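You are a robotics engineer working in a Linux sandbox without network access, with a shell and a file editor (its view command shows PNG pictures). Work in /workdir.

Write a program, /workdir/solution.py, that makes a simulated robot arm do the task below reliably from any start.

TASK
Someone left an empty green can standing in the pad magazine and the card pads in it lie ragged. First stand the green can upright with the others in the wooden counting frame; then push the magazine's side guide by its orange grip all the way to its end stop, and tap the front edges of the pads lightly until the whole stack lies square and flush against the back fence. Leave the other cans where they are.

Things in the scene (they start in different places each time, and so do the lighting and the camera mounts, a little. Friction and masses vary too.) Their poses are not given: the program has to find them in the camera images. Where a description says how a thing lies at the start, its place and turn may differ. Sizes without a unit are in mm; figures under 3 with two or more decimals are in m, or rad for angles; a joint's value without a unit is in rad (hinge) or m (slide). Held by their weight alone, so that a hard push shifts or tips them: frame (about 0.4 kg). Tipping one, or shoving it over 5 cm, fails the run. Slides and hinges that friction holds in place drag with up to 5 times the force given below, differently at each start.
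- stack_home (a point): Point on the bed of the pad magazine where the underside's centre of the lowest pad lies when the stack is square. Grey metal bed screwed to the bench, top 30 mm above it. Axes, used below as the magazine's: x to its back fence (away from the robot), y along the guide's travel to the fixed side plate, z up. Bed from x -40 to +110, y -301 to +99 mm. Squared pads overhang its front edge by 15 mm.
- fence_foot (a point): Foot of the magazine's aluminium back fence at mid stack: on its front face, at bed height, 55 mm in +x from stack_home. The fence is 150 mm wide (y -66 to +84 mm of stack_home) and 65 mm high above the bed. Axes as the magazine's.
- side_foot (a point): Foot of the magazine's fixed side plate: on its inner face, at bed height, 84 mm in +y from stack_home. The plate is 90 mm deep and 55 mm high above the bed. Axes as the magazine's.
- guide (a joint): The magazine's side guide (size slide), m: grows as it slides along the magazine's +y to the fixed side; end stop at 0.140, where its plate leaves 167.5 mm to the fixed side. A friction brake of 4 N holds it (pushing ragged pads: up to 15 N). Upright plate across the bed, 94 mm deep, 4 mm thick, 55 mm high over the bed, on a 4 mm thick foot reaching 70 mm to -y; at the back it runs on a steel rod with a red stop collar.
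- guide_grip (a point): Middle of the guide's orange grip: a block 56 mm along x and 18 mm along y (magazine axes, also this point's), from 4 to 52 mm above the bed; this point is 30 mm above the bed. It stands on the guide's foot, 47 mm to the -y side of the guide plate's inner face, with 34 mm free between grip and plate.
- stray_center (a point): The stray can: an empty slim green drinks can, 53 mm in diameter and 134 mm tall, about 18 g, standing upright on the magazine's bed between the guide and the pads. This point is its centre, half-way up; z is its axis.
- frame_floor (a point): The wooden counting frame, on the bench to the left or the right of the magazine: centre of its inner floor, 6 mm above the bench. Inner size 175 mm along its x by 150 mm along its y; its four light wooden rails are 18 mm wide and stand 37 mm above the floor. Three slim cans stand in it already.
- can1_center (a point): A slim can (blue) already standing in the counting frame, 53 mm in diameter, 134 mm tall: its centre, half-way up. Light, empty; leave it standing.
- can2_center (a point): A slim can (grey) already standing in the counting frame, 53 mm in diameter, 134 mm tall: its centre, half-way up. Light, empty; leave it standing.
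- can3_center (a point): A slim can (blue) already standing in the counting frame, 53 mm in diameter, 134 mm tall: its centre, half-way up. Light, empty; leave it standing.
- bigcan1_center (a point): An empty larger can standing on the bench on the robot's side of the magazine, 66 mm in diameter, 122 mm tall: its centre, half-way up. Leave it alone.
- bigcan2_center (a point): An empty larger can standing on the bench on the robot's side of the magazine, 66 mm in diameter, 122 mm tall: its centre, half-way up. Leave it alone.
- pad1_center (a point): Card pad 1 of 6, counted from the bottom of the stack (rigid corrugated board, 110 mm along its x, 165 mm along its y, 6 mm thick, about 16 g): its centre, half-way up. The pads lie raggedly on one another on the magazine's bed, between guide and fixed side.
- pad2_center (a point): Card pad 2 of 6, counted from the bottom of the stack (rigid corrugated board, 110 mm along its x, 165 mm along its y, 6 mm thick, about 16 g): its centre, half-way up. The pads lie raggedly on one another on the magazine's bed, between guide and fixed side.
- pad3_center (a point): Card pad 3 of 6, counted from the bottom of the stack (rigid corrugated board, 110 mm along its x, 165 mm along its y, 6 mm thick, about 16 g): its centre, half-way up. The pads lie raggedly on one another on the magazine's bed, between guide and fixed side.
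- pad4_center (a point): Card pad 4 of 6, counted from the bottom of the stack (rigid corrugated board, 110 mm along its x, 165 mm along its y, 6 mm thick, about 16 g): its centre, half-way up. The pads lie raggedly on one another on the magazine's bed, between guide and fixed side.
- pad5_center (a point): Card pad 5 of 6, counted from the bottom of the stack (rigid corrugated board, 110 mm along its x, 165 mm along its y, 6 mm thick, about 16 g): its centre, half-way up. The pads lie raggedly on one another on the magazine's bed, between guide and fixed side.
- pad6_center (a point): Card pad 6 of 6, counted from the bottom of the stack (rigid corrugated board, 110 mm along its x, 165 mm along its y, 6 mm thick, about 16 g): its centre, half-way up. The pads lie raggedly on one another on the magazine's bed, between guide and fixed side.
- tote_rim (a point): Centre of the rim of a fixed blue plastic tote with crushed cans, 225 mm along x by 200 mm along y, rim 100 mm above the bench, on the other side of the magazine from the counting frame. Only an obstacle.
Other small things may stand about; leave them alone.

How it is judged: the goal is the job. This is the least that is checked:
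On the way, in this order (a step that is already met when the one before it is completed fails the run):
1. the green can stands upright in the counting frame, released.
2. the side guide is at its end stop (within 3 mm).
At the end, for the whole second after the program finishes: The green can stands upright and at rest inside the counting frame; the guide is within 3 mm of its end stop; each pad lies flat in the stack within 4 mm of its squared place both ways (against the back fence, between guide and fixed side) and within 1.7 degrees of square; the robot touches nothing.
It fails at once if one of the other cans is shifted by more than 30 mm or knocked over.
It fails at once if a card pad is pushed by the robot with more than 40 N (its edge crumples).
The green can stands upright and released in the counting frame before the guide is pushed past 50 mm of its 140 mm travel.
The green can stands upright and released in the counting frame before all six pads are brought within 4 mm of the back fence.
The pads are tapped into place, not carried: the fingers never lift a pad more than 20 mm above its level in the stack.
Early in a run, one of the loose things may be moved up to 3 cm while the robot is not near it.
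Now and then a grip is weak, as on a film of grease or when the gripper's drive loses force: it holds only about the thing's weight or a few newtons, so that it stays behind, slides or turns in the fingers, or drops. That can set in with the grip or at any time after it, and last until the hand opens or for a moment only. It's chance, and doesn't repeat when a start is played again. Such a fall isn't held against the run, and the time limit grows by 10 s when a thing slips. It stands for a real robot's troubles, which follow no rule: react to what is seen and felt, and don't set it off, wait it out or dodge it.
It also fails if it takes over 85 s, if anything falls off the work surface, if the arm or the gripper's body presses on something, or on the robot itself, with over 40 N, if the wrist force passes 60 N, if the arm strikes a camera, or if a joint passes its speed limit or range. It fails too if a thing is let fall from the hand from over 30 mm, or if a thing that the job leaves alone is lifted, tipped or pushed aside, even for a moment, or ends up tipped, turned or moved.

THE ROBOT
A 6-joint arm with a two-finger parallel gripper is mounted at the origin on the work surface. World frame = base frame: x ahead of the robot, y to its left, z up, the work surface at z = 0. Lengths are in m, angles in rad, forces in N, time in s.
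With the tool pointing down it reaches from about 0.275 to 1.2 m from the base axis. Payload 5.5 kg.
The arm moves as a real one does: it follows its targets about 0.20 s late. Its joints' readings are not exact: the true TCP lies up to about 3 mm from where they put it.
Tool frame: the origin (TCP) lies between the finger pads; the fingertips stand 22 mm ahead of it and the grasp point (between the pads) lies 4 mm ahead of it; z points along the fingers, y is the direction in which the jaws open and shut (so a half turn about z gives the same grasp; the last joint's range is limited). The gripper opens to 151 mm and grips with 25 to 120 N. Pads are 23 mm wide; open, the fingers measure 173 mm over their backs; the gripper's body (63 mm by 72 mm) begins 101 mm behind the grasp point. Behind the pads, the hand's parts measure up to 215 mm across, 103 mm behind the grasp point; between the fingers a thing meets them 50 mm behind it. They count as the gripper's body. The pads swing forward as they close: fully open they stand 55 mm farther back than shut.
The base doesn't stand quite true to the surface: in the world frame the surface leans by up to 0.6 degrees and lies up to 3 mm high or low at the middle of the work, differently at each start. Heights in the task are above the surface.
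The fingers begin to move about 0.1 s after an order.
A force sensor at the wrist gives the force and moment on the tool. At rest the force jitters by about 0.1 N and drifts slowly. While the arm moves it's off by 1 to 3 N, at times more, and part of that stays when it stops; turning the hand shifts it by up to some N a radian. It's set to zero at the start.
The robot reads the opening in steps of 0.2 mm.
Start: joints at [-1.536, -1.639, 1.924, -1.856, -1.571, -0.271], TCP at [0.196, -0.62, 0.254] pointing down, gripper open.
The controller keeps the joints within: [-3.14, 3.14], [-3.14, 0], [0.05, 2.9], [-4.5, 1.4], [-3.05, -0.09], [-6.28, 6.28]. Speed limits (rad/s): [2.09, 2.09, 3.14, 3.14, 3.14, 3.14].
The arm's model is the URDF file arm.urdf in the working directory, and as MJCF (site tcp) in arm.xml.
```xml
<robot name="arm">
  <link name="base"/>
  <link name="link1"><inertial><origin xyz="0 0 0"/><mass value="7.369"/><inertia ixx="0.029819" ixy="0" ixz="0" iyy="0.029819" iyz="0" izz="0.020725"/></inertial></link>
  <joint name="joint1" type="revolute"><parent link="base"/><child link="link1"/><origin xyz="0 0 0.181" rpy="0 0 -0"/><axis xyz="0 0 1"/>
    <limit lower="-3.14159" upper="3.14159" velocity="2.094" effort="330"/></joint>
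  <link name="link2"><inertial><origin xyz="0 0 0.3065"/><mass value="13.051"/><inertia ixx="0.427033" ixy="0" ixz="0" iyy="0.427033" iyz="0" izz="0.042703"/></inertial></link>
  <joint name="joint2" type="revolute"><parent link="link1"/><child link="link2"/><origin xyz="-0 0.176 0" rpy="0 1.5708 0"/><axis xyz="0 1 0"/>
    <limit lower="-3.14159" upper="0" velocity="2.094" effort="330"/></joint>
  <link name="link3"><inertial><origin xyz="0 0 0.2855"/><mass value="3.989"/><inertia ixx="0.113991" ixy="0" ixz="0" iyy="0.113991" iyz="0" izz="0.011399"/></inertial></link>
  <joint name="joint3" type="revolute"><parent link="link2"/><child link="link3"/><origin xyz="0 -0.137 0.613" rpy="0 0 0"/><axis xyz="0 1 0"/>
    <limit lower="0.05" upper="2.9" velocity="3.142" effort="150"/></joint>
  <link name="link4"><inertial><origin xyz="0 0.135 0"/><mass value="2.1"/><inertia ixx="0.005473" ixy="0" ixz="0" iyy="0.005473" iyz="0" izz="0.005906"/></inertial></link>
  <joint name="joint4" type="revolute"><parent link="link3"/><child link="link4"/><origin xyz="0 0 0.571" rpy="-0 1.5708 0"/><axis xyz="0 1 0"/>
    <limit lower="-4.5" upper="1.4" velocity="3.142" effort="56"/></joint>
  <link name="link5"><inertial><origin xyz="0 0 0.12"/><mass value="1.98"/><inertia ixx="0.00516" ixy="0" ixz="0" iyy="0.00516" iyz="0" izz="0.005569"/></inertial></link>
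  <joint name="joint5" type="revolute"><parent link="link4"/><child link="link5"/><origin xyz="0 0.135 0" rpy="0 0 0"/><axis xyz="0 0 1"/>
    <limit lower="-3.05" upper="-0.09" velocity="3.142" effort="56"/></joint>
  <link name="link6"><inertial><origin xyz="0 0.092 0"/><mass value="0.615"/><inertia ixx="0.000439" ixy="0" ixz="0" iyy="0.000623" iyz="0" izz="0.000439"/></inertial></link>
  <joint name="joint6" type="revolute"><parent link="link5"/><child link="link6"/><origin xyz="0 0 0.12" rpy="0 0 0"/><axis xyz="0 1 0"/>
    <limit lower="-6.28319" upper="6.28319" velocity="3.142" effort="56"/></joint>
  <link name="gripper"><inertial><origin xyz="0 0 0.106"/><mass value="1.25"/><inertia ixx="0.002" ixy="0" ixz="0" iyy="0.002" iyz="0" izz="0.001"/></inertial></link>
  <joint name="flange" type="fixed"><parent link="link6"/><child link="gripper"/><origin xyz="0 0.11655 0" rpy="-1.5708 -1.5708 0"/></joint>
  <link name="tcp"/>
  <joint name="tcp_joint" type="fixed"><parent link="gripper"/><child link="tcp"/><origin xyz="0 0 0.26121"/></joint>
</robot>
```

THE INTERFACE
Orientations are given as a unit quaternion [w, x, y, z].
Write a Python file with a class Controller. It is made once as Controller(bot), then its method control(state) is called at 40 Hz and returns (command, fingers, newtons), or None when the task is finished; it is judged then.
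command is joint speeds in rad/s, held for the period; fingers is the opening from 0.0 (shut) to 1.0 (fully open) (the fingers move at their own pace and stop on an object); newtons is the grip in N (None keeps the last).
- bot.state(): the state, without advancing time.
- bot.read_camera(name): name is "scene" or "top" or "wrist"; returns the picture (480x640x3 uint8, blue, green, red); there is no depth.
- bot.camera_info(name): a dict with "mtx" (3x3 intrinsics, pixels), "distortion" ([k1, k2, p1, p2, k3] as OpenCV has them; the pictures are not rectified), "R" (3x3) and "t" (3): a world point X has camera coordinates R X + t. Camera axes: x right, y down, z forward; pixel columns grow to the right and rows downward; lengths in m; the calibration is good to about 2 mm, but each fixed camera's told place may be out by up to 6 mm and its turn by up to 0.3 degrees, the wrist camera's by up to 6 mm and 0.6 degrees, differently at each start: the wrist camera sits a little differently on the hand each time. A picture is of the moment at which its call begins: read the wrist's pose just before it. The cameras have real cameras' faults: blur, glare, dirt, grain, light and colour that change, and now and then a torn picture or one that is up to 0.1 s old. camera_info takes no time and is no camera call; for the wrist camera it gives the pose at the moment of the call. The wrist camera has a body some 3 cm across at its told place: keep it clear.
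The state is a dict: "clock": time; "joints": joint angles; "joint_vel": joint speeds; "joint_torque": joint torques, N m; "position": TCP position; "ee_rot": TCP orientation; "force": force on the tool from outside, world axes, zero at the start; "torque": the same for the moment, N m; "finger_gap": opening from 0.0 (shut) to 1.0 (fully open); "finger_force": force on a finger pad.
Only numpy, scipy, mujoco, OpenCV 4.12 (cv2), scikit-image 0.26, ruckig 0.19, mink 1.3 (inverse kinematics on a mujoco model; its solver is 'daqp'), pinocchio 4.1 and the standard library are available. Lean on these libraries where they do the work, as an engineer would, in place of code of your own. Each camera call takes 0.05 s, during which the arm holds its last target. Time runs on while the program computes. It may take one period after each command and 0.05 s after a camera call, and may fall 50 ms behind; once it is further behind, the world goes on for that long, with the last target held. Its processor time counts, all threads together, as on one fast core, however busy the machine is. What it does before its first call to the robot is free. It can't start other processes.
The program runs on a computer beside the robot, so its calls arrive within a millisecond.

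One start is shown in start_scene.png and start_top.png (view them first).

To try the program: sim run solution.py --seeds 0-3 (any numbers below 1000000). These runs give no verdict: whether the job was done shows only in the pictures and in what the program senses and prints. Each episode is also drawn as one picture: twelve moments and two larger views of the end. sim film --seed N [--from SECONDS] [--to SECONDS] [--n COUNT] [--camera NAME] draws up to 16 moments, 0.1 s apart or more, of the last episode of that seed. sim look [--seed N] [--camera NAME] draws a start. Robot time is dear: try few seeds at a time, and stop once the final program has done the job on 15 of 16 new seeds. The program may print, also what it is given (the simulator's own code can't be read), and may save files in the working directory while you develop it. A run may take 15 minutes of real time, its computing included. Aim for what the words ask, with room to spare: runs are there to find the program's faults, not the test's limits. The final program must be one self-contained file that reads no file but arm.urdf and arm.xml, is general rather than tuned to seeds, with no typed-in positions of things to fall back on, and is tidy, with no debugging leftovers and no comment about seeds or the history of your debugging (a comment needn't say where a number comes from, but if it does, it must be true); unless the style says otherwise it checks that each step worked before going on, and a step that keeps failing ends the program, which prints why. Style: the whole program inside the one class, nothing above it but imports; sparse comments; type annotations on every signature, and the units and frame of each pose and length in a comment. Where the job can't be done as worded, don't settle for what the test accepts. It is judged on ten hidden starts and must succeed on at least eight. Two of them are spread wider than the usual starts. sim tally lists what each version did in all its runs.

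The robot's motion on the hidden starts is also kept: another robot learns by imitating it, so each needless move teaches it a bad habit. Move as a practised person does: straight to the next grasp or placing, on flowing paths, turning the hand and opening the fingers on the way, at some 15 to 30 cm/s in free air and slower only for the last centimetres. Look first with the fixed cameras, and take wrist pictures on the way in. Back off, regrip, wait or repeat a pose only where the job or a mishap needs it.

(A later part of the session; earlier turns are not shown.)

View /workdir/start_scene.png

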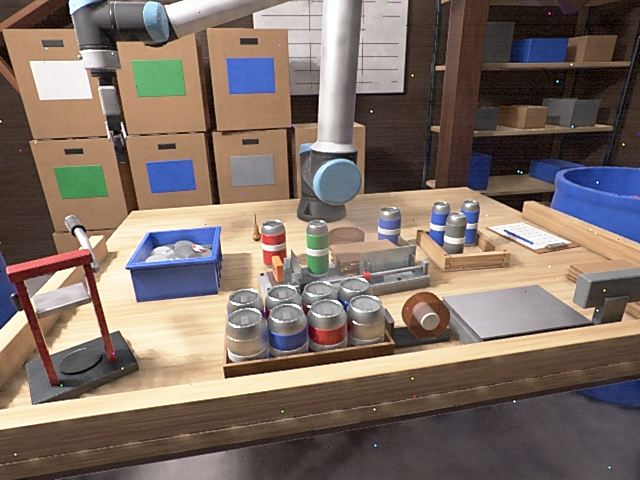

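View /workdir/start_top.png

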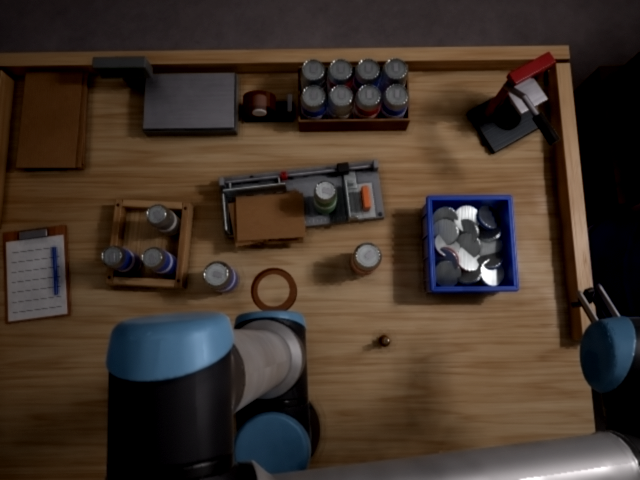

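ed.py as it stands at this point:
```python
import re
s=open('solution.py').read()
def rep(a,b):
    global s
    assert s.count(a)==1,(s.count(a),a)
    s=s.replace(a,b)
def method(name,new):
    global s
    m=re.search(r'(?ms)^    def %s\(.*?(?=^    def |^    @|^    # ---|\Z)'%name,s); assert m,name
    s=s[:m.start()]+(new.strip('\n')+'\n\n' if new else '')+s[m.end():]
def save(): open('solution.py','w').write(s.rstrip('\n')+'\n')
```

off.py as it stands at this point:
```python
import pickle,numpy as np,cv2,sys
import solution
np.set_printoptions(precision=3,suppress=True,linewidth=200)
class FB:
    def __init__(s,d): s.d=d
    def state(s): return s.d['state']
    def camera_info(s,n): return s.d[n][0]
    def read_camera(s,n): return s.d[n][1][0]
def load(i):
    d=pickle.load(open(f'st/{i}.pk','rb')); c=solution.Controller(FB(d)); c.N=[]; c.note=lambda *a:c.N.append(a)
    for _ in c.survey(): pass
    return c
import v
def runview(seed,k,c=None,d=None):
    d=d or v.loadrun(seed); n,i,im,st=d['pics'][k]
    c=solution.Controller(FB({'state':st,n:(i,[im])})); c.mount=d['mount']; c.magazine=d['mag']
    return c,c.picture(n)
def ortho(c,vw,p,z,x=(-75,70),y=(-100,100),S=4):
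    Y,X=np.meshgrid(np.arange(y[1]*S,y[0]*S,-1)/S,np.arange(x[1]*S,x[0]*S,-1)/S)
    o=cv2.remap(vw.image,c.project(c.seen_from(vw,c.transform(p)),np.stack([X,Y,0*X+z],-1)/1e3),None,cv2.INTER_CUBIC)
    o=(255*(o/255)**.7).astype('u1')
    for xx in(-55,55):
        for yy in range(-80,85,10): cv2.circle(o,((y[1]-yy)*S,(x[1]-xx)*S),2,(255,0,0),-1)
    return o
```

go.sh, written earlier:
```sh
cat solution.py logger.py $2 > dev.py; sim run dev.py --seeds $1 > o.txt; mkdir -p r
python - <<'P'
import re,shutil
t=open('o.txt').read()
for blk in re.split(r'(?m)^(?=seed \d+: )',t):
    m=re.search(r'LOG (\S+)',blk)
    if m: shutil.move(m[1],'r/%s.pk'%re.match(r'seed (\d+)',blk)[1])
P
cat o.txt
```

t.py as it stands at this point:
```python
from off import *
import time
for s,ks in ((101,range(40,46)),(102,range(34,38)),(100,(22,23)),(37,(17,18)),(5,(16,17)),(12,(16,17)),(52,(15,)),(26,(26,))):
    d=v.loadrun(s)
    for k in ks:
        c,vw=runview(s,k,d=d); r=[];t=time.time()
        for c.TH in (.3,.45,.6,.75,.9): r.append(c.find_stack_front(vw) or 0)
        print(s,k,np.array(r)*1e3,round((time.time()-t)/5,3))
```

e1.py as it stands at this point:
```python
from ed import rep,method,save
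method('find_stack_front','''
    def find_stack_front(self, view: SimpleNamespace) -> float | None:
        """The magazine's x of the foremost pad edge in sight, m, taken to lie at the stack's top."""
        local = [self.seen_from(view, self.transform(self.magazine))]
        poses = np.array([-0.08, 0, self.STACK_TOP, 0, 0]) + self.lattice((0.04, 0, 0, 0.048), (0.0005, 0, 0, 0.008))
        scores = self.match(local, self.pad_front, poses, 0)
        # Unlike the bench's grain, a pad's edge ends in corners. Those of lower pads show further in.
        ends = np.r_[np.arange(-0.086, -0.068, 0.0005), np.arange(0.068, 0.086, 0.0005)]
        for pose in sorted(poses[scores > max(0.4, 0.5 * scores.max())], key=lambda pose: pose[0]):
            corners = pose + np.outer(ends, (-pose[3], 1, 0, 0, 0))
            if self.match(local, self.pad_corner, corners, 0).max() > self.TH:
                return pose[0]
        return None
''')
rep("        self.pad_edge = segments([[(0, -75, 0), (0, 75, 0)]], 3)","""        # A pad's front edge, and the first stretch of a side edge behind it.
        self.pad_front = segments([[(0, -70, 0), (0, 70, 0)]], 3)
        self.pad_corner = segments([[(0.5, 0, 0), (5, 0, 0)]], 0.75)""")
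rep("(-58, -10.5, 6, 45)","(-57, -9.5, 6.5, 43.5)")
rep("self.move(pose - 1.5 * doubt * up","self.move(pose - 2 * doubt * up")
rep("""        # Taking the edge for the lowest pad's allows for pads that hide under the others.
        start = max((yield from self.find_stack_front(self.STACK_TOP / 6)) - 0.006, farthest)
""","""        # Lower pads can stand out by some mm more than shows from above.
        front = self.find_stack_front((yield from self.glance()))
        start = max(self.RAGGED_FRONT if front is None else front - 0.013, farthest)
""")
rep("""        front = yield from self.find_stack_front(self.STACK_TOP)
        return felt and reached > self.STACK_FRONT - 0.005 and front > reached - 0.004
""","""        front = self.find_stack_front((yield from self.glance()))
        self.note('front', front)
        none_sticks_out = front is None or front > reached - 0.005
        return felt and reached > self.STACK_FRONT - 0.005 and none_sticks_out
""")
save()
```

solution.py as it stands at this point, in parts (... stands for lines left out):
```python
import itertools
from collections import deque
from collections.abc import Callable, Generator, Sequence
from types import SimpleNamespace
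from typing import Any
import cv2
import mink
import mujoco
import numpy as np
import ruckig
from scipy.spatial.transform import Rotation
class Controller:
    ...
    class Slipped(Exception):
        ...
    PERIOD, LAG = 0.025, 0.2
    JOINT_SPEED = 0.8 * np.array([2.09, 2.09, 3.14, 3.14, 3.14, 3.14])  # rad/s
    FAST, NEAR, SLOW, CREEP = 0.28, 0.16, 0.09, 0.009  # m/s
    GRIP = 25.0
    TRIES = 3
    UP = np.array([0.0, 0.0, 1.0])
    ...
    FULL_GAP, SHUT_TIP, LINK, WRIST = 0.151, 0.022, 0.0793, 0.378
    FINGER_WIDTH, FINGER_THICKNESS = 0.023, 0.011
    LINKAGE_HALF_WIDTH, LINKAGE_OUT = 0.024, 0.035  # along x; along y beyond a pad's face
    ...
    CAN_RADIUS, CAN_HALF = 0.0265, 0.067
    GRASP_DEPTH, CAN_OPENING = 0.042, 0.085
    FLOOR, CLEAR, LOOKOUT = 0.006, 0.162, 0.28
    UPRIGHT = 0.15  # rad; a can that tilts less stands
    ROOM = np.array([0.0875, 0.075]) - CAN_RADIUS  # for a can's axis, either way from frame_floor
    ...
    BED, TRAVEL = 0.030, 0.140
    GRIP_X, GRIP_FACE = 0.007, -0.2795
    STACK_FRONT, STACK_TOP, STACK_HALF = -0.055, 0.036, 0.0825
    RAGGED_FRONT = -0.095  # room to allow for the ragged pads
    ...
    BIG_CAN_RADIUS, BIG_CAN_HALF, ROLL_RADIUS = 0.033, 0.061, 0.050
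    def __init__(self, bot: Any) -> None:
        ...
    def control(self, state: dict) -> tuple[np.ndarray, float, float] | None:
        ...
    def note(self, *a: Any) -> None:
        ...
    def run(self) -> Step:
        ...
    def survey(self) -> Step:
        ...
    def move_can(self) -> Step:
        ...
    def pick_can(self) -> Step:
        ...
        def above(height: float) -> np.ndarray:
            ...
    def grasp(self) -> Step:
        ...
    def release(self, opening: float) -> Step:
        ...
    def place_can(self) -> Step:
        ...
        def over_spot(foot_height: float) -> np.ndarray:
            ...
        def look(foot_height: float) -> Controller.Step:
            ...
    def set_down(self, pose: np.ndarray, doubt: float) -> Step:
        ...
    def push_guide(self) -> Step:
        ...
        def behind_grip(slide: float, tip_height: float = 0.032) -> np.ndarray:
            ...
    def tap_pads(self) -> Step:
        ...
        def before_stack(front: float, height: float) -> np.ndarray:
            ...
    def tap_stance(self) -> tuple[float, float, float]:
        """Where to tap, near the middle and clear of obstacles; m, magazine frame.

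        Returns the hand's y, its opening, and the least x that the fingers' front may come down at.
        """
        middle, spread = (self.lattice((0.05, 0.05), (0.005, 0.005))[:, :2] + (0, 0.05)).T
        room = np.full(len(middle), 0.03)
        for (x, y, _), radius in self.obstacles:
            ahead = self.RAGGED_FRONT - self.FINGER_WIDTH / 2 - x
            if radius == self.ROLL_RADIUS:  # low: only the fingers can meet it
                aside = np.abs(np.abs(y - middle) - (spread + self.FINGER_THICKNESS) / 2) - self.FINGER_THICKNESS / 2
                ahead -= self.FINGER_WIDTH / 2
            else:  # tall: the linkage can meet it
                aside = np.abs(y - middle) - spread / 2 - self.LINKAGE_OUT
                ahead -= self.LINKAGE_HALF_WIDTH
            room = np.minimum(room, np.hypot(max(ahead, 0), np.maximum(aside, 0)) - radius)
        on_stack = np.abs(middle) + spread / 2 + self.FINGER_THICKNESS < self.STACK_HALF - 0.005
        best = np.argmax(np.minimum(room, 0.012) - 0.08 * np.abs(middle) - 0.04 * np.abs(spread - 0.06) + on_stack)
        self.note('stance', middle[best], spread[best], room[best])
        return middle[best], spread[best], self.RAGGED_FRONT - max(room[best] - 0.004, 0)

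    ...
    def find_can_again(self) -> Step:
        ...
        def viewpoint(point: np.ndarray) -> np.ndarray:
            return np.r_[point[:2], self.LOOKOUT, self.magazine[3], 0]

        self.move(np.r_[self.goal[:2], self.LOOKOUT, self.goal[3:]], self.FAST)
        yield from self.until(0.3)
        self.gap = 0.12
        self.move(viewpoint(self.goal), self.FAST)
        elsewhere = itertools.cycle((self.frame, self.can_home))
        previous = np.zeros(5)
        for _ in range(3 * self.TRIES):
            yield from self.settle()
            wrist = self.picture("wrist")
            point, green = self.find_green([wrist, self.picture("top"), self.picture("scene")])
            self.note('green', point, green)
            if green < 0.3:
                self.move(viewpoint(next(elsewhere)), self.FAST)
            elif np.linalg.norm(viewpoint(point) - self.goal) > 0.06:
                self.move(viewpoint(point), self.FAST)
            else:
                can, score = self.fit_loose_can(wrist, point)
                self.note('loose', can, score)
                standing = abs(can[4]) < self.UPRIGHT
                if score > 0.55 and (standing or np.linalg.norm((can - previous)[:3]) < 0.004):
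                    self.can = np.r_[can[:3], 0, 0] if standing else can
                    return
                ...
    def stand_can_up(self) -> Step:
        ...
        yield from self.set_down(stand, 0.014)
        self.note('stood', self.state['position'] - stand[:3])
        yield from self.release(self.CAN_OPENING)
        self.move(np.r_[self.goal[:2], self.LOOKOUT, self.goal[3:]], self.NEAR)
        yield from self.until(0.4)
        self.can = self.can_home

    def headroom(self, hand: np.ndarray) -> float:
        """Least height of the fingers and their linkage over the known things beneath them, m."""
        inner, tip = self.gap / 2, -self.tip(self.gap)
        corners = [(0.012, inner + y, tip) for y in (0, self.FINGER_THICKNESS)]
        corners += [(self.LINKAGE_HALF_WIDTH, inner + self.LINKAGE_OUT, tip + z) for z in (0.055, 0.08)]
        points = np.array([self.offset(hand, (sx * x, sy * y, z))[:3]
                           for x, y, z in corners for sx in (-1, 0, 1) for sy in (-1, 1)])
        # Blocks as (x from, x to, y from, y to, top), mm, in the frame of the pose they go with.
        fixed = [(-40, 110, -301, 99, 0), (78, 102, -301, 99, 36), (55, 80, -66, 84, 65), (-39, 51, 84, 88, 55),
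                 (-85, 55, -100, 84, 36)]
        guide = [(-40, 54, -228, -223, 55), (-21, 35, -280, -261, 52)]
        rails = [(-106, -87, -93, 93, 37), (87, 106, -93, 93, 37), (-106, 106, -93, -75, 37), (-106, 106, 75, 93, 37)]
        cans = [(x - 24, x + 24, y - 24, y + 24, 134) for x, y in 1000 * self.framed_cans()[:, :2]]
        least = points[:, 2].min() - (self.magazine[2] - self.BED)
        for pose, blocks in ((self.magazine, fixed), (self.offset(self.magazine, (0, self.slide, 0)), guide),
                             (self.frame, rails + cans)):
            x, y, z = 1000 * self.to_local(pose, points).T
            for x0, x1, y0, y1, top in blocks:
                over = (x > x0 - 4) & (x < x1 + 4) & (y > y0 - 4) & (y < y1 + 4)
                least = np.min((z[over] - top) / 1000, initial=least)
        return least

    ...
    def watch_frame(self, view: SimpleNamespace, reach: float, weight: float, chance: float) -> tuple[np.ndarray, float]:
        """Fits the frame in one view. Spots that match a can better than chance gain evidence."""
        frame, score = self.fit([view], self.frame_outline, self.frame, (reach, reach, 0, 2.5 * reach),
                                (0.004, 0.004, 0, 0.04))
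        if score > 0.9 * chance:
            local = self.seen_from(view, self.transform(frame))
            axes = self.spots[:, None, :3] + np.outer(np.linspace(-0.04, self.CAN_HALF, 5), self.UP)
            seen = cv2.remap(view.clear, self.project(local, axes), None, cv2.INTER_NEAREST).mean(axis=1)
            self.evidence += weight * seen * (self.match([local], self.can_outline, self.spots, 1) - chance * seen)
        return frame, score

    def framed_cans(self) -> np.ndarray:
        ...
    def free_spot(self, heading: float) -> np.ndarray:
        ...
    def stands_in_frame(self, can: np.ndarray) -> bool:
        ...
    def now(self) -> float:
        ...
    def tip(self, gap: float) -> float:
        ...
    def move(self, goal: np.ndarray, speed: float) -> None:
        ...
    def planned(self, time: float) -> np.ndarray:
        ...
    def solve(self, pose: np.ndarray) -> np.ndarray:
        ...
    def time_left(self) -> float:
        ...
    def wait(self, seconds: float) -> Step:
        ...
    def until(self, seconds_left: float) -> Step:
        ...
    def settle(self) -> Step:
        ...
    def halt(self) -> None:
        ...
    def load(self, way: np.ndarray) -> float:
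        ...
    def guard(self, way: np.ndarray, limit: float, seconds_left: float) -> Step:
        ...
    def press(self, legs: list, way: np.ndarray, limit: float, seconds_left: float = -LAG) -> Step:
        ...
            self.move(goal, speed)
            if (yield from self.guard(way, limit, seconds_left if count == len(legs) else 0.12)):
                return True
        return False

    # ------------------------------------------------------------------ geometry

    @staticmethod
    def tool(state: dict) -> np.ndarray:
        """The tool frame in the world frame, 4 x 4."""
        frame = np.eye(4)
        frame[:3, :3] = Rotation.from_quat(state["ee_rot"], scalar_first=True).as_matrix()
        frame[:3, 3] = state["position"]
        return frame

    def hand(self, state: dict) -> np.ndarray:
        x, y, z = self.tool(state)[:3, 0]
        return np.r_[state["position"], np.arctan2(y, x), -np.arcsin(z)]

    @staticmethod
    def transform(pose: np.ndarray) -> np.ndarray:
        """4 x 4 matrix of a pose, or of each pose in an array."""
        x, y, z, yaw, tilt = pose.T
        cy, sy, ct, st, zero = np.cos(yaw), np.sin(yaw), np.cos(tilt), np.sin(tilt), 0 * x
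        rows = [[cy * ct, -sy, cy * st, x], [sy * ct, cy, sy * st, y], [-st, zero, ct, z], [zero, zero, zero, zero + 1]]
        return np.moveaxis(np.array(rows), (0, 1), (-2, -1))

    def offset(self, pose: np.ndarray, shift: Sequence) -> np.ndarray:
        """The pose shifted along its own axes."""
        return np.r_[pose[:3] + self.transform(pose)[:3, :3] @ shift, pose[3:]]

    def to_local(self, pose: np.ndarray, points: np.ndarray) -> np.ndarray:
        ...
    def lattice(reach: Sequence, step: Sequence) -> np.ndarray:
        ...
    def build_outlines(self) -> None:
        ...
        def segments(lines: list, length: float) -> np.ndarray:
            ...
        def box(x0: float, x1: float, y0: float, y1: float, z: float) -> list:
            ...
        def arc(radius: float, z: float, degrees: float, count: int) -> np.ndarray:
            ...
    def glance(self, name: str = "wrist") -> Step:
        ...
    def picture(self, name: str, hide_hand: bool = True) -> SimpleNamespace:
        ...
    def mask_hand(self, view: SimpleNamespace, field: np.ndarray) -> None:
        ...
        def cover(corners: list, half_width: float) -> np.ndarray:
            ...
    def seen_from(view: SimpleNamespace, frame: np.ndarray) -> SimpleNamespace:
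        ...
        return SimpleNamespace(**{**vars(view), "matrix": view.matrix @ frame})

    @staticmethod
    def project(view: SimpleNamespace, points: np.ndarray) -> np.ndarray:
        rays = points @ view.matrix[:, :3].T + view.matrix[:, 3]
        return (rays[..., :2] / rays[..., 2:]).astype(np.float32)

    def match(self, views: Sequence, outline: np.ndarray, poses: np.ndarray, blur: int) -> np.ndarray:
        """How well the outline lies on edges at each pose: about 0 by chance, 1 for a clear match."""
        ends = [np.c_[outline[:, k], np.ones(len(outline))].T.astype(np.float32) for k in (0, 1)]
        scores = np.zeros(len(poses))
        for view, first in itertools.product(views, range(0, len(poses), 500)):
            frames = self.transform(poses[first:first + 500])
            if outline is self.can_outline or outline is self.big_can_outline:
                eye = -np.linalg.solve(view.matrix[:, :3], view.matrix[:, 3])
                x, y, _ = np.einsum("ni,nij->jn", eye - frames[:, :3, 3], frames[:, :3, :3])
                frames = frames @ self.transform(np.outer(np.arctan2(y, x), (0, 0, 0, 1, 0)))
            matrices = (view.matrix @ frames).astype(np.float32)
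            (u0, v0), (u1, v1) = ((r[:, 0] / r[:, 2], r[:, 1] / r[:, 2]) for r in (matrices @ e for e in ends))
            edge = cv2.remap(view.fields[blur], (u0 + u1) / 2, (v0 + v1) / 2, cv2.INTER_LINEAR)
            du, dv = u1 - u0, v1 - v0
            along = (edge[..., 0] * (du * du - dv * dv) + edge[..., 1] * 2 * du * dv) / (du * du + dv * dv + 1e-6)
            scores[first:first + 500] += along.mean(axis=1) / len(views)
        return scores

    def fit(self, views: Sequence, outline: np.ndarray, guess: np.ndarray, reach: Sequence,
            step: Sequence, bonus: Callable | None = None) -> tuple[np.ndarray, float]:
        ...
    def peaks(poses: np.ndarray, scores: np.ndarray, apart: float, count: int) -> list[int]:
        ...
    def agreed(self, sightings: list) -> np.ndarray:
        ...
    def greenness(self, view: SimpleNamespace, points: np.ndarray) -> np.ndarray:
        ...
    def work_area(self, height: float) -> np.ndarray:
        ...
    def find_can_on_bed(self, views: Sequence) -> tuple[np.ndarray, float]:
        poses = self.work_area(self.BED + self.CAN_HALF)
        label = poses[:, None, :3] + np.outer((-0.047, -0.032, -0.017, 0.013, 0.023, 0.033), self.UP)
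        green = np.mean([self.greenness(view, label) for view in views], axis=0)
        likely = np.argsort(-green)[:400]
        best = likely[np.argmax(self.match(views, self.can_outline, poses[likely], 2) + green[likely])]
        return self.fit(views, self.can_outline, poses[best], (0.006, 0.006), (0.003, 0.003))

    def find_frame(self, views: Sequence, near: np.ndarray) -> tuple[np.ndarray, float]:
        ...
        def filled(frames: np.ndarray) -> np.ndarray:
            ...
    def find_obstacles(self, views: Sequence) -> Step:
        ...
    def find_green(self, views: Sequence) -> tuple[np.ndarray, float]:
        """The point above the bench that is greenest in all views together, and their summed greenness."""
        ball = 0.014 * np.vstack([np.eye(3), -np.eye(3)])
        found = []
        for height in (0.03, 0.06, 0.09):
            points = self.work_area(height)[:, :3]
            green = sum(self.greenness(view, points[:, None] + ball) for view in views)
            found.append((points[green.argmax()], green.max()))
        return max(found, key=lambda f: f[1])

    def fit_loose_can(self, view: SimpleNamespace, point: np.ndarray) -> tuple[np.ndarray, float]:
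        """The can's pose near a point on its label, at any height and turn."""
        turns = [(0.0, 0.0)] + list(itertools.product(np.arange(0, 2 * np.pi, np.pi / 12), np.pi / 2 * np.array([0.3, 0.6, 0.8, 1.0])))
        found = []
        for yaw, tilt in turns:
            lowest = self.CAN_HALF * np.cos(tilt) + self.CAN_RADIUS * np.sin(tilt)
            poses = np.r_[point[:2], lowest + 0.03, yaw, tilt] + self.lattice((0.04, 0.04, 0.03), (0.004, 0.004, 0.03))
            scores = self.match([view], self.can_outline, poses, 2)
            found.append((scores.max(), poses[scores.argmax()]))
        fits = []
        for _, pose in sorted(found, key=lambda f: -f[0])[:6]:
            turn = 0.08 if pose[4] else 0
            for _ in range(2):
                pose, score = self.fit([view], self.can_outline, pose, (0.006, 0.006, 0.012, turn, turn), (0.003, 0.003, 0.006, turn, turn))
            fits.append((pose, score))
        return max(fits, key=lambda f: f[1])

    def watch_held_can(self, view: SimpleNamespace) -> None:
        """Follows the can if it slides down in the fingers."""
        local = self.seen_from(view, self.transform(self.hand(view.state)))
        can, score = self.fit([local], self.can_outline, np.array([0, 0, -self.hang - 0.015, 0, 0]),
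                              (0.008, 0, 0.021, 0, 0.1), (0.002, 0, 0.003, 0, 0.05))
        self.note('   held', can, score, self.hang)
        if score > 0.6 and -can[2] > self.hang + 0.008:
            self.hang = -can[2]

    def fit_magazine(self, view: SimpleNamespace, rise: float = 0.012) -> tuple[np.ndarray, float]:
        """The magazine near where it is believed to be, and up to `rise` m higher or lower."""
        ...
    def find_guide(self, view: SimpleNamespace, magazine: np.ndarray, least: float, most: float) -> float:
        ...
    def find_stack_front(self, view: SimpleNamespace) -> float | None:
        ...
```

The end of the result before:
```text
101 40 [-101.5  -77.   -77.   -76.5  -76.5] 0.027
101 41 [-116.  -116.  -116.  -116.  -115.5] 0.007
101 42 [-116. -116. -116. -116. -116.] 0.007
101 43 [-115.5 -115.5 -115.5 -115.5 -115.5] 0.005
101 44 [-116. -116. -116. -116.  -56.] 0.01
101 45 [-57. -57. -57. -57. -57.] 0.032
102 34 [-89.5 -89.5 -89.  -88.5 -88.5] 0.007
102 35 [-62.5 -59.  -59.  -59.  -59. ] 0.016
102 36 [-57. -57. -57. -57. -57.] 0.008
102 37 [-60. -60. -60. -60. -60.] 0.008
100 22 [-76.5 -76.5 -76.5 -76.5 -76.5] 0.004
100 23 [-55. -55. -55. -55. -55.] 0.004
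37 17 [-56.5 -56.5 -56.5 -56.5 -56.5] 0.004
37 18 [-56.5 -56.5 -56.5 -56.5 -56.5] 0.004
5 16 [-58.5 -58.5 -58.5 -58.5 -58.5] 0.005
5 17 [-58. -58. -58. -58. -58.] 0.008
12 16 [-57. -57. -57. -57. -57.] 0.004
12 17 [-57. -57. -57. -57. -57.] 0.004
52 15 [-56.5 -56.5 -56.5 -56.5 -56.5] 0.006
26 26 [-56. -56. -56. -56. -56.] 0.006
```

```bash
cd /workdir; cat > e1.py <<'E'
from ed import rep,method,save
method('find_stack_front','''
    def find_stack_front(self, view: SimpleNamespace) -> float:
        """The magazine's x of the foremost pad edge in sight, m, taken to lie at the stack's top.

        The bench's grain runs like the front edges, so the side edges tell how far the pads reach.
        """
        local = [self.seen_from(view, self.transform(self.magazine))]
        xs = np.arange(-0.05, -0.125, -0.001)
        ys = np.outer((-1, 1), np.arange(0.068, 0.088, 0.0005)).ravel()  # lower pads show further in
        poses = np.zeros((len(xs), len(ys), 5)) + (0, 0, self.STACK_TOP, 0, 0)
        poses[..., 0], poses[..., 1] = xs[:, None], ys
        sides = self.match(local, self.pad_side, poses.reshape(-1, 5), 0).reshape(len(xs), -1).max(axis=1)
        self.dbg = sides
        end = xs[np.argmax(np.r_[sides[:-1] < 0.5, True])]
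        poses = np.array([end + 0.002, 0, self.STACK_TOP, 0, 0]) + self.lattice((0.005, 0, 0, 0.048), (0.0005, 0, 0, 0.008))
        return poses[self.match(local, self.pad_front, poses, 0).argmax(), 0]
''')
rep("""and the first stretch of a side edge behind it.""","and a short stretch of its side edge.")
rep("self.pad_corner = segments([[(0.5, 0, 0), (5, 0, 0)]], 0.75)","self.pad_side = segments([[(-3, 0, 0), (3, 0, 0)]], 0.75)")
rep("""        # Lower pads can stand out by some mm more than shows from above.
        front = self.find_stack_front((yield from self.glance()))
        start = max(self.RAGGED_FRONT if front is None else front - 0.013, farthest)
""","""        # Lower pads can stand out some mm more than shows from above; obstacles may leave less room.
        front = self.find_stack_front((yield from self.glance()))
        self.note('front', front)
        start = max(min(front - 0.014, self.RAGGED_FRONT + 0.005), min(farthest, max(front - 0.009, self.RAGGED_FRONT)))
""")
rep("""        none_sticks_out = front is None or front > reached - 0.005
        return felt and reached > self.STACK_FRONT - 0.005 and none_sticks_out
""","""        return felt and reached > self.STACK_FRONT - 0.005 and abs(front - reached) < 0.005
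""")
rep("self.RAGGED_FRONT - max(room[best] - 0.004, 0)","self.RAGGED_FRONT - room[best] + 0.005")
save()
E
python e1.py; cat > t.py <<'E'
from off import *
import time
for s,ks in ((101,range(40,46)),(102,range(34,38)),(100,(22,23)),(37,(17,18)),(5,(16,17)),(12,(16,17)),(52,(15,)),(26,(26,))):
    d=v.loadrun(s)
    for k in ks:
        c,vw=runview(s,k,d=d); t=time.time()
        print(s,k,round(c.find_stack_front(vw)*1e3,1),round((time.time()-t),3),(c.dbg[:50:2]*10).round().astype(int))
E
python t.py
```

```text
101 40 -75.5 0.008 [15 16 17 17 17 16 16 14 13 14 15 12  7  4  0  0  0 -1 -2  0  0  2  1 -1 -3]
101 41 -55.0 0.005 [16 15 11  5 -1 -1 -3 -3 -3 -3 -3 -3 -3 -3 -3 -3 -2 -1 -1 -2 -2 -1  0  2  1]
101 42 -55.0 0.005 [16 15 10  4 -2 -3 -4 -3 -3 -2 -2 -3 -3 -3 -3 -3 -3 -2 -1 -2 -2 -1  0  1  1]
101 43 -55.0 0.004 [16 15  9  3 -1 -2 -4 -3 -3 -2 -3 -4 -4 -3 -3 -3 -2 -1  0 -2 -3 -1  0  1  1]
101 44 -55.5 0.005 [16 15 10  3 -2 -2 -3 -3 -3 -2 -2 -3 -3 -3 -3 -3 -3 -1 -1 -2 -2 -1  0  1  2]
101 45 -55.0 0.005 [15 14  8  0 -2 -3 -2 -2 -3 -4 -4 -4 -3 -3 -2 -1 -1 -2 -2 -1 -2 -1  1  0 -3]
102 34 -80.5 0.005 [16 16 15 17 18 18 16 16 16 16 16 18 14 11 12 14  8  2 -1  0  0  0 -1 -1  1]
102 35 -56.5 0.005 [15 15 12  7  2  0  1  0 -2 -3 -4 -3 -3 -1  0 -1 -2 -1  0  0 -1  0 -1  0  1]
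102 36 -56.5 0.005 [15 14 10  4  1  1  2  0 -2 -3 -4 -3 -2 -2 -1 -1 -1 -1  0 -1 -1 -1  0  0  0]
102 37 -57.0 0.005 [14 15 15  9  2 -3 -4 -3 -3 -5 -4 -3 -3 -2 -2 -2 -2 -1  0 -1  0  2  1  0  1]
100 22 -75.5 0.005 [15 15 15 16 16 16 15 15 15 15 16 15 16 13  7  2  0  1  0  0 -1 -2 -2 -2 -2]
100 23 -54.5 0.005 [16 11  8  3 -2  0  0  1  1  1 -1  0  0 -1 -1  0  0  0 -1 -2 -3 -3 -2 -2 -3]
37 17 -55.5 0.004 [15 14  9  4 -2 -2 -2 -1 -1 -1 -1  0 -1 -1 -1  1  2  4  6  8 10 11  8  3  0]
37 18 -56.0 0.005 [15 14 10  5 -1 -1 -2 -1 -1 -1 -1  0 -1 -1 -1  1  2  5  6  8 10 11  8  4  0]
5 16 -55.5 0.005 [14 13  8  3 -1 -2 -1  0  1  0 -1 -1 -1 -1 -1 -2 -3 -3 -2 -1  0  0  0  0  0]
5 17 -55.5 0.004 [14 14  9  4  0 -1  0  1  0  0  0 -1 -1 -1 -2 -2 -3 -3 -2 -1  0  0  0  0  0]
12 16 -55.5 0.005 [15 15  9  3 -1 -1  1  0  1  0  1 -1  0  1  4  4  3  3  5  7  8  7  7  6  8]
12 17 -55.5 0.005 [14 14  8  3  0  0  1  1  1  0  2  1  1  2  5  6  5  4  6  7  7  6  7  7  7]
52 15 -55.5 0.005 [16 15 11  5 -2 -1 -1  0 -2 -2 -1 -1 -2 -2 -2 -2 -2 -1 -1 -1  0  0  0  0  0]
26 26 -55.5 0.005 [18 17 13  7  1 -1 -1 -1 -1 -2 -2  0  0  0  3  2  4  3  4  2  2  1  1  1  0]
```

```bash
cd /workdir; cat > e1.py <<'E'
from ed import rep,method,save
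method('fit_loose_can','''
    def fit_loose_can(self, view: SimpleNamespace, point: np.ndarray) -> tuple[np.ndarray, float]:
        """The can's pose near a world point on its label, at any height and turn, and its match."""
        places = np.r_[point[:2], 0.03, 0, 0] + self.lattice((0.048, 0.048, 0.03), (0.004, 0.004, 0.03))
        turns = [(0.0, 0.0), *itertools.product(np.arange(0, 2 * np.pi, np.pi / 20), (0.4, 0.8, 1.2, np.pi / 2))]
        green = self.greenness(view)
        found = []
        for yaw, tilt in turns:
            poses = places + (0, 0, self.CAN_HALF * np.cos(tilt) + self.CAN_RADIUS * np.sin(tilt), yaw, tilt)
            label = poses[:, None, :3] + np.outer((-0.045, -0.025, 0.02), self.transform(poses[0])[:3, 2])
            poses = poses[self.sample(view, green, label) > (0.6 if tilt > 0.5 else -1)]
            if len(poses):
                scores = self.match([view], self.can_outline, poses, 2)
                found.append((poses[scores.argmax()], scores.max()))
        fits = []
        for pose, score in sorted(found, key=lambda fit: -fit[1])[:8]:
            turn = 0.08 if pose[4] else 0
            for _ in range(2):
                pose, score = self.fit([view], self.can_outline, pose, (0.003, 0.003, 0.012, turn, turn),
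                                       (0.003, 0.003, 0.006, turn, turn))
            fits.append((pose, score))
        return max(fits, key=lambda fit: fit[1])
''')
method('greenness','''
    @staticmethod
    def greenness(view: SimpleNamespace) -> np.ndarray:
        """How green each pixel is, 0 to 1."""
        blue, green, red = cv2.split(cv2.GaussianBlur(view.image, (0, 0), 1).astype(np.float32))
        return np.clip(5 * (green - np.maximum(red, blue)) / (green + 20), 0, 1)
''')
rep("    def match(self",'''    def sample(self, view: SimpleNamespace, picture: np.ndarray, points: np.ndarray) -> np.ndarray:
        """The picture's mean value at each row of points."""
        return cv2.remap(picture, self.project(view, points), None, cv2.INTER_NEAREST).mean(axis=1)

    def match(self''')
rep("self.greenness(view, label) for","self.sample(view, self.greenness(view), label) for")
rep("self.greenness(view, points[:, None] + ball)","self.sample(view, self.greenness(view), points[:, None] + ball)")
rep("cv2.remap(view.clear, self.project(local, axes), None, cv2.INTER_NEAREST).mean(axis=1)","self.sample(local, view.clear, axes)")
rep("if score > 0.55 and (standing or","if score > 0.7 and (standing or")
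save()
E
python e1.py; cat > t.py <<'E'
from off import *
import time
for s,ks,pt in ((101,(13,16,19,22,25),[.544,-.312]),(102,(16,19),[.43,-.24]),(103,(13,16),[.604,-.414]),(100,(7,),[.592,-.054])):
    d=v.loadrun(s)
    for k in ks:
        c,vw=runview(s,k,d=d); t=time.time()
        print(s,k,c.fit_loose_can(vw,np.array(pt)),round((time.time()-t),3),c.magazine[2]-.03)
E
python t.py
```

```text
101 13 (array([ 0.5684, -0.3088,  0.0174,  0.0835,  1.5908]), np.float64(1.2482013702392578)) 0.786 -0.00324
101 16 (array([ 0.5685, -0.3087,  0.0185,  0.0835,  1.5852]), np.float64(1.2198485136032104)) 0.476 -0.00324
101 19 (array([ 0.5686, -0.3088,  0.0192,  0.0835,  1.5852]), np.float64(1.2220983505249023)) 0.489 -0.00324
101 22 (array([ 0.5658, -0.3208,  0.017 ,  6.1789,  1.5988]), np.float64(1.2532390356063843)) 0.485 -0.00324
101 25 (array([ 0.5659, -0.3208,  0.0172, -0.1048,  1.5988]), np.float64(1.2524447441101074)) 0.675 -0.00324
102 16 (array([ 0.4329, -0.2791,  0.0367,  4.6713,  1.1872]), np.float64(1.1089380979537964)) 0.467 -0.0030000000000000027
102 19 (array([ 0.4336, -0.2779,  0.0388,  4.6676,  1.2024]), np.float64(1.1544036865234375)) 0.47 -0.0030000000000000027
103 13 (array([ 0.629 , -0.4405,  0.0202,  5.5949,  1.5756]), np.float64(1.1701223850250244)) 0.698 -0.004619999999999999
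103 16 (array([ 0.629 , -0.4404,  0.0201,  5.5885,  1.5804]), np.float64(1.1885285377502441)) 0.469 -0.004619999999999999
100 7 (array([ 0.5825, -0.049 ,  0.1074,  5.2647, -0.0032]), np.float64(1.0659910440444946)) 0.681 -0.0032400000000000033
```

```bash
cd /workdir; cat > e1.py <<'E'
from ed import rep,method,save
rep("""                    self.can = np.r_[can[:3], 0, 0] if standing else can
""","""                    self.can = np.r_[can[:2], self.ground(can) + self.CAN_HALF, 0, 0] if standing else can
""")
rep("    def headroom(",'''    def ground(self, can: np.ndarray) -> float:
        """World height of what a standing can stands on, m: the pads, the bed, or else about the bench."""
        x, y, z = self.to_local(self.magazine, can[:3])
        if -0.07 < x < 0.11 and -0.3 < y < 0.1:
            return self.magazine[2] + (self.STACK_TOP if z > self.CAN_HALF + 0.02 else 0.0)
        return self.magazine[2] - self.BED + self.FLOOR / 2

    def headroom(''')
rep("        self.dbg = sides\n","")
save()
E
python e1.py; bash go.sh 200-207 | grep -v "obstacle\|frame \[\| can \[\|others\|LOG\|drawn\|printed" | awk '/room/{r=$0;next} /held/{h=h" "$6;next} /down/{print r; print "    held z",h; h=""} {print}' | cut -c1-170
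```

```text
seed 200: ran (23.76 s, 0.31 s of it while the program computed)
  peaks (forces smoothed over 0.04 s; joint_speed as a share of its limit): {'wrist_N': 23.54, 'joint_speed': 0.27}
    0.46 #2 survey [ 0.002 -0.0016 0.0027 -0.0173 0. ] 1.2855 [ 0.5762 -0.048 0.097 0. 0. ] 0.5547 [ 0.5696 0.0994 0.03 -0.1565 0. ] 0.8167 [ 0.4638 0.3763 0.006 -0.0378 
    3.83 #6 agreed [ 0.5766 -0.048 0.098 0. 0. ] [ 0.5721 0.1059 0.031 -0.1645 0. ] 0.0262
    5.26 #6 grasped 52.1581 25.254
    8.23 #10 room [ 1.1822 1.1782 0.7605 -0.0633 -0.0659] [0.03 0.034] 0.0138
    held z  0. 0. 0. 0.
    10.46 #10 down -0.007
    11.18 #11 stands [0.4995 0.4164 0.082 0. 0. ] 1.0692
    17.08 #13 stop True 19.3364 0.1391
    17.78 #14 guide [ 0.572 0.1049 0.0319 -0.1651 0. ] 0.4884 0.139
    17.78 #14 stance 0.0 0.06 0.03
    19.31 #15 front -0.0685
    21.36 #15 fence True -0.09 -0.12 -0.0559
    22.46 #16 front -0.056
    Done: the can is in the frame, the guide is at its stop and the stack is square.
seed 201: ran (23.96 s, 0.31 s of it while the program computed)
  peaks (forces smoothed over 0.04 s; joint_speed as a share of its limit): {'wrist_N': 24.98, 'joint_speed': 0.29}
    0.46 #2 survey [ 0.0005 -0.0006 0.0032 0.0043 0. ] 1.3443 [ 0.578 -0.1575 0.097 0. 0. ] 0.9276 [0.5646 0.0004 0.03 0.043 0. ] 0.7549 [0.4693 0.289 0.006 0.0119 0. ] 1
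    3.53 #6 agreed [ 0.578 -0.1646 0.0933 0. 0. ] [ 0.5636 -0.0049 0.0263 0.0476 0. ] -0.0
    4.96 #6 grasped 52.3373 24.4265
    8.33 #10 room [ 1.4004 1.2901 0.8638 -0.2374 -0.4771] [0.042 0.034] 0.028
    held z  0. 0. 0. -0.0469
    9.71 #10 down 0.0032
    10.41 #11 stands [0.5125 0.3194 0.0786 0. 0. ] 0.9276
    17.18 #13 stop True 20.3831 0.1421
    17.88 #14 guide [ 0.5639 -0.0037 0.0277 0.046 0. ] 0.5446 0.139
    17.88 #14 stance 0.0 0.06 0.03
    19.38 #15 front -0.072
    21.56 #15 fence True -0.09 -0.12 -0.0547
    22.66 #16 front -0.0565
    Done: the can is in the frame, the guide is at its stop and the stack is square.
seed 202: ran (21.96 s, 0.31 s of it while the program computed)
  peaks (forces smoothed over 0.04 s; joint_speed as a share of its limit): {'wrist_N': 33.79, 'joint_speed': 0.29}
    0.46 #2 survey [-0.0032 -0.0021 0.0027 0.0022 0. ] 1.3542 [ 0.5601 -0.118 0.097 0. 0. ] 0.7445 [0.5519 0.0361 0.03 0.0919 0. ] 0.7417 [ 0.4692 -0.4457 0.006 0.0966 0.
    3.61 #6 agreed [ 0.5546 -0.1164 0.0929 0. 0. ] [0.546 0.0348 0.0259 0.1001 0. ] 0.01
    5.01 #6 grasped 52.3373 25.3787
    7.41 #10 room [ 2.7161 1.827 1.756 -0.5994 -0.706 ] [0.044 0.036] 0.0163
    held z  0. 0. 0. 0.
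    9.06 #10 down -0.0002
    9.78 #11 stands [ 0.5052 -0.4094 0.0707 0. 0. ] 1.0072
    15.01 #13 stop True 27.0733 0.1415
    15.71 #14 guide [0.5463 0.0351 0.0271 0.0993 0. ] 0.5228 0.1395
    15.71 #14 stance 0.0 0.06 0.03
    17.21 #15 front -0.0675
    19.56 #15 fence True -0.09 -0.12 -0.0531
    20.66 #16 front -0.054
    Done: the can is in the frame, the guide is at its stop and the stack is square.
seed 203: ran (23.62 s, 0.3 s of it while the program computed)
  peaks (forces smoothed over 0.04 s; joint_speed as a share of its limit): {'wrist_N': 32.1, 'joint_speed': 0.27}
    0.45 #2 survey [-0.0009 0.0009 0.0063 -0.0062 0. ] 1.2776 [ 0.5574 -0.0807 0.097 0. 0. ] 0.6833 [ 0.5792 0.0626 0.03 -0.131 0. ] 0.7773 [ 0.4551 0.376 0.006 -0.0161 0
    3.70 #6 agreed [ 0.5593 -0.0879 0.0972 0. 0. ] [ 0.5815 0.0529 0.0302 -0.138 0. ] 0.0255
    5.12 #6 grasped 52.3373 24.8184
    8.22 #10 room [ 1.373 1.2595 1.1857 -0.2005 -0.3659] [0.04 0.036] 0.0164
    held z  0. 0. -0.047 0.
    10.03 #10 down -0.0022
    10.75 #11 stands [0.5017 0.4037 0.0775 0. 0. ] 0.9123
    17.10 #13 stop True 27.2258 0.1411
    17.80 #14 guide [ 0.5808 0.0528 0.0322 -0.138 0. ] 0.5061 0.1395
    17.80 #14 stance 0.0 0.06 0.03
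    19.30 #15 front -0.0735
    21.23 #15 fence True -0.09 -0.12 -0.0572
    22.32 #16 front -0.057
    Done: the can is in the frame, the guide is at its stop and the stack is square.
seed 204: ran (23.57 s, 0.29 s of it while the program computed)
  peaks (forces smoothed over 0.04 s; joint_speed as a share of its limit): {'wrist_N': 30.55, 'joint_speed': 0.3}
    0.44 #2 survey [ 0. -0.0014 0.0022 -0.0133 0. ] 1.2251 [ 0.5375 -0.1183 0.097 0. 0. ] 0.6955 [ 0.5437 0.0382 0.03 -0.1331 0. ] 0.7945 [ 0.4199 0.2954 0.006 -0.0728 0.
    3.54 #6 agreed [ 0.5344 -0.1204 0.0977 0. 0. ] [ 0.5381 0.0426 0.0307 -0.1423 0. ] 0.0055
    4.94 #6 grasped 52.3373 25.0853
    7.89 #10 room [ 1.1375 1.1035 0.5536 0.0457 -0.1389] [0.032 0.036] 0.0151
    held z  -0.0472 0. -0.0467 0.
    9.84 #10 down -0.0038
    10.57 #11 stands [0.4485 0.333 0.0776 0. 0. ] 0.8934
    16.87 #13 stop True 27.3025 0.1395
    17.57 #14 guide [ 0.5389 0.0418 0.0309 -0.1427 0. ] 0.5239 0.139
    17.57 #14 stance -0.045 0.0 0.012
    18.97 #15 front -0.0725
    21.17 #15 fence True -0.09 -0.102 -0.0546
    22.27 #16 front -0.055
    Done: the can is in the frame, the guide is at its stop and the stack is square.
seed 205: ran (23.42 s, 0.34 s of it while the program computed)
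  peaks (forces smoothed over 0.04 s; joint_speed as a share of its limit): {'wrist_N': 22.44, 'joint_speed': 0.26}
    0.49 #2 survey [ 0.0057 -0.0026 -0.001 -0.0002 0. ] 1.1993 [ 0.5627 -0.1412 0.097 0. 0. ] 0.7021 [ 0.6138 0.0094 0.03 -0.1534 0. ] 0.7753 [ 0.488 0.3248 0.006 -0.1218
    3.57 #6 agreed [ 0.5798 -0.1449 0.0955 0. 0. ] [ 0.6113 0.0051 0.0285 -0.1554 0. ] 0.026
    4.97 #6 grasped 52.3373 25.2182
    8.09 #10 room [ 1.1007 0.723 0.3557 -0.0797 -0.0854] [0.044 0.038] 0.0187
    held z  0. 0. 0. 0.
    9.64 #10 down 0.001
    10.34 #11 stands [0.5349 0.3525 0.0693 0. 0. ] 0.8869
    16.72 #13 stop True 19.8507 0.1415
    17.42 #14 guide [ 0.6116 0.0058 0.0304 -0.1562 0. ] 0.4707 0.139
    17.42 #14 stance 0.0 0.06 0.03
    18.92 #15 front -0.072
    21.02 #15 fence True -0.09 -0.12 -0.0555
    22.12 #16 front -0.056
    Done: the can is in the frame, the guide is at its stop and the stack is square.
seed 206: ran (21.51 s, 0.28 s of it while the program computed)
  peaks (forces smoothed over 0.04 s; joint_speed as a share of its limit): {'wrist_N': 31.48, 'joint_speed': 0.29}
    0.43 #2 survey [ 0.0028 0. 0.0031 -0.014 0. ] 1.2862 [ 0.4814 -0.0989 0.097 0. 0. ] 0.7926 [ 0.474 0.0615 0.03 -0.0878 0. ] 0.8227 [ 0.3703 -0.4158 0.006 0.1071 0. ] 
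    3.48 #6 agreed [ 0.4737 -0.0992 0.0941 0. 0. ] [ 0.4789 0.0591 0.0271 -0.0898 0. ] 0.0025
    4.88 #6 grasped 52.3373 24.9885
    7.23 #10 room [ 2.4809 1.7902 1.1907 -0.5702 -0.934 ] [0.03 0.036] 0.0263
    held z  0. 0. 0. 0.
    9.01 #10 down -0.0015
    9.73 #11 stands [ 0.3994 -0.3805 0.065 0. 0. ] 0.8079
    14.71 #13 stop True 27.2529 0.1409
    15.41 #14 guide [ 0.4793 0.0592 0.0284 -0.0904 0. ] 0.573 0.139
    15.41 #14 stance 0.02 0.0 0.0126
    16.98 #15 front -0.0765
    19.11 #15 fence True -0.0905 -0.1026 -0.0552
    20.21 #16 front -0.0555
    Done: the can is in the frame, the guide is at its stop and the stack is square.
seed 207: ran (21.37 s, 0.33 s of it while the program computed)
  peaks (forces smoothed over 0.04 s; joint_speed as a share of its limit): {'wrist_N': 33.73, 'joint_speed': 0.31}
    0.47 #2 survey [ 0.0067 -0.0035 0.0008 0.0067 0. ] 1.2396 [ 0.5332 -0.1254 0.097 0. 0. ] 0.6836 [0.531 0.0185 0.03 0.0477 0. ] 0.6988 [ 0.4715 -0.4672 0.006 -0.0602 0
    3.55 #6 agreed [ 0.546 -0.1305 0.0972 0. 0. ] [0.5356 0.0183 0.0302 0.042 0. ] 0.016
    4.95 #6 grasped 52.3373 25.1269
    7.38 #10 room [ 2.4107 2.0717 1.005 -0.5705 -0.9164] [0.03 0.034] 0.0287
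    held z  0. 0. 0. 0.
    8.93 #10 down 0.0007
    9.65 #11 stands [ 0.5068 -0.4373 0.0768 0. 0. ] 0.9495
    14.55 #13 stop True 27.2773 0.1395
    15.25 #14 guide [0.5351 0.0167 0.0293 0.0401 0. ] 0.4622 0.1405
    15.25 #14 stance 0.0 0.06 0.03
    16.77 #15 front -0.066
    18.98 #15 fence True -0.09 -0.12 -0.0546
    20.07 #16 front -0.055
    Done: the can is in the frame, the guide is at its stop and the stack is square.
8 run
```

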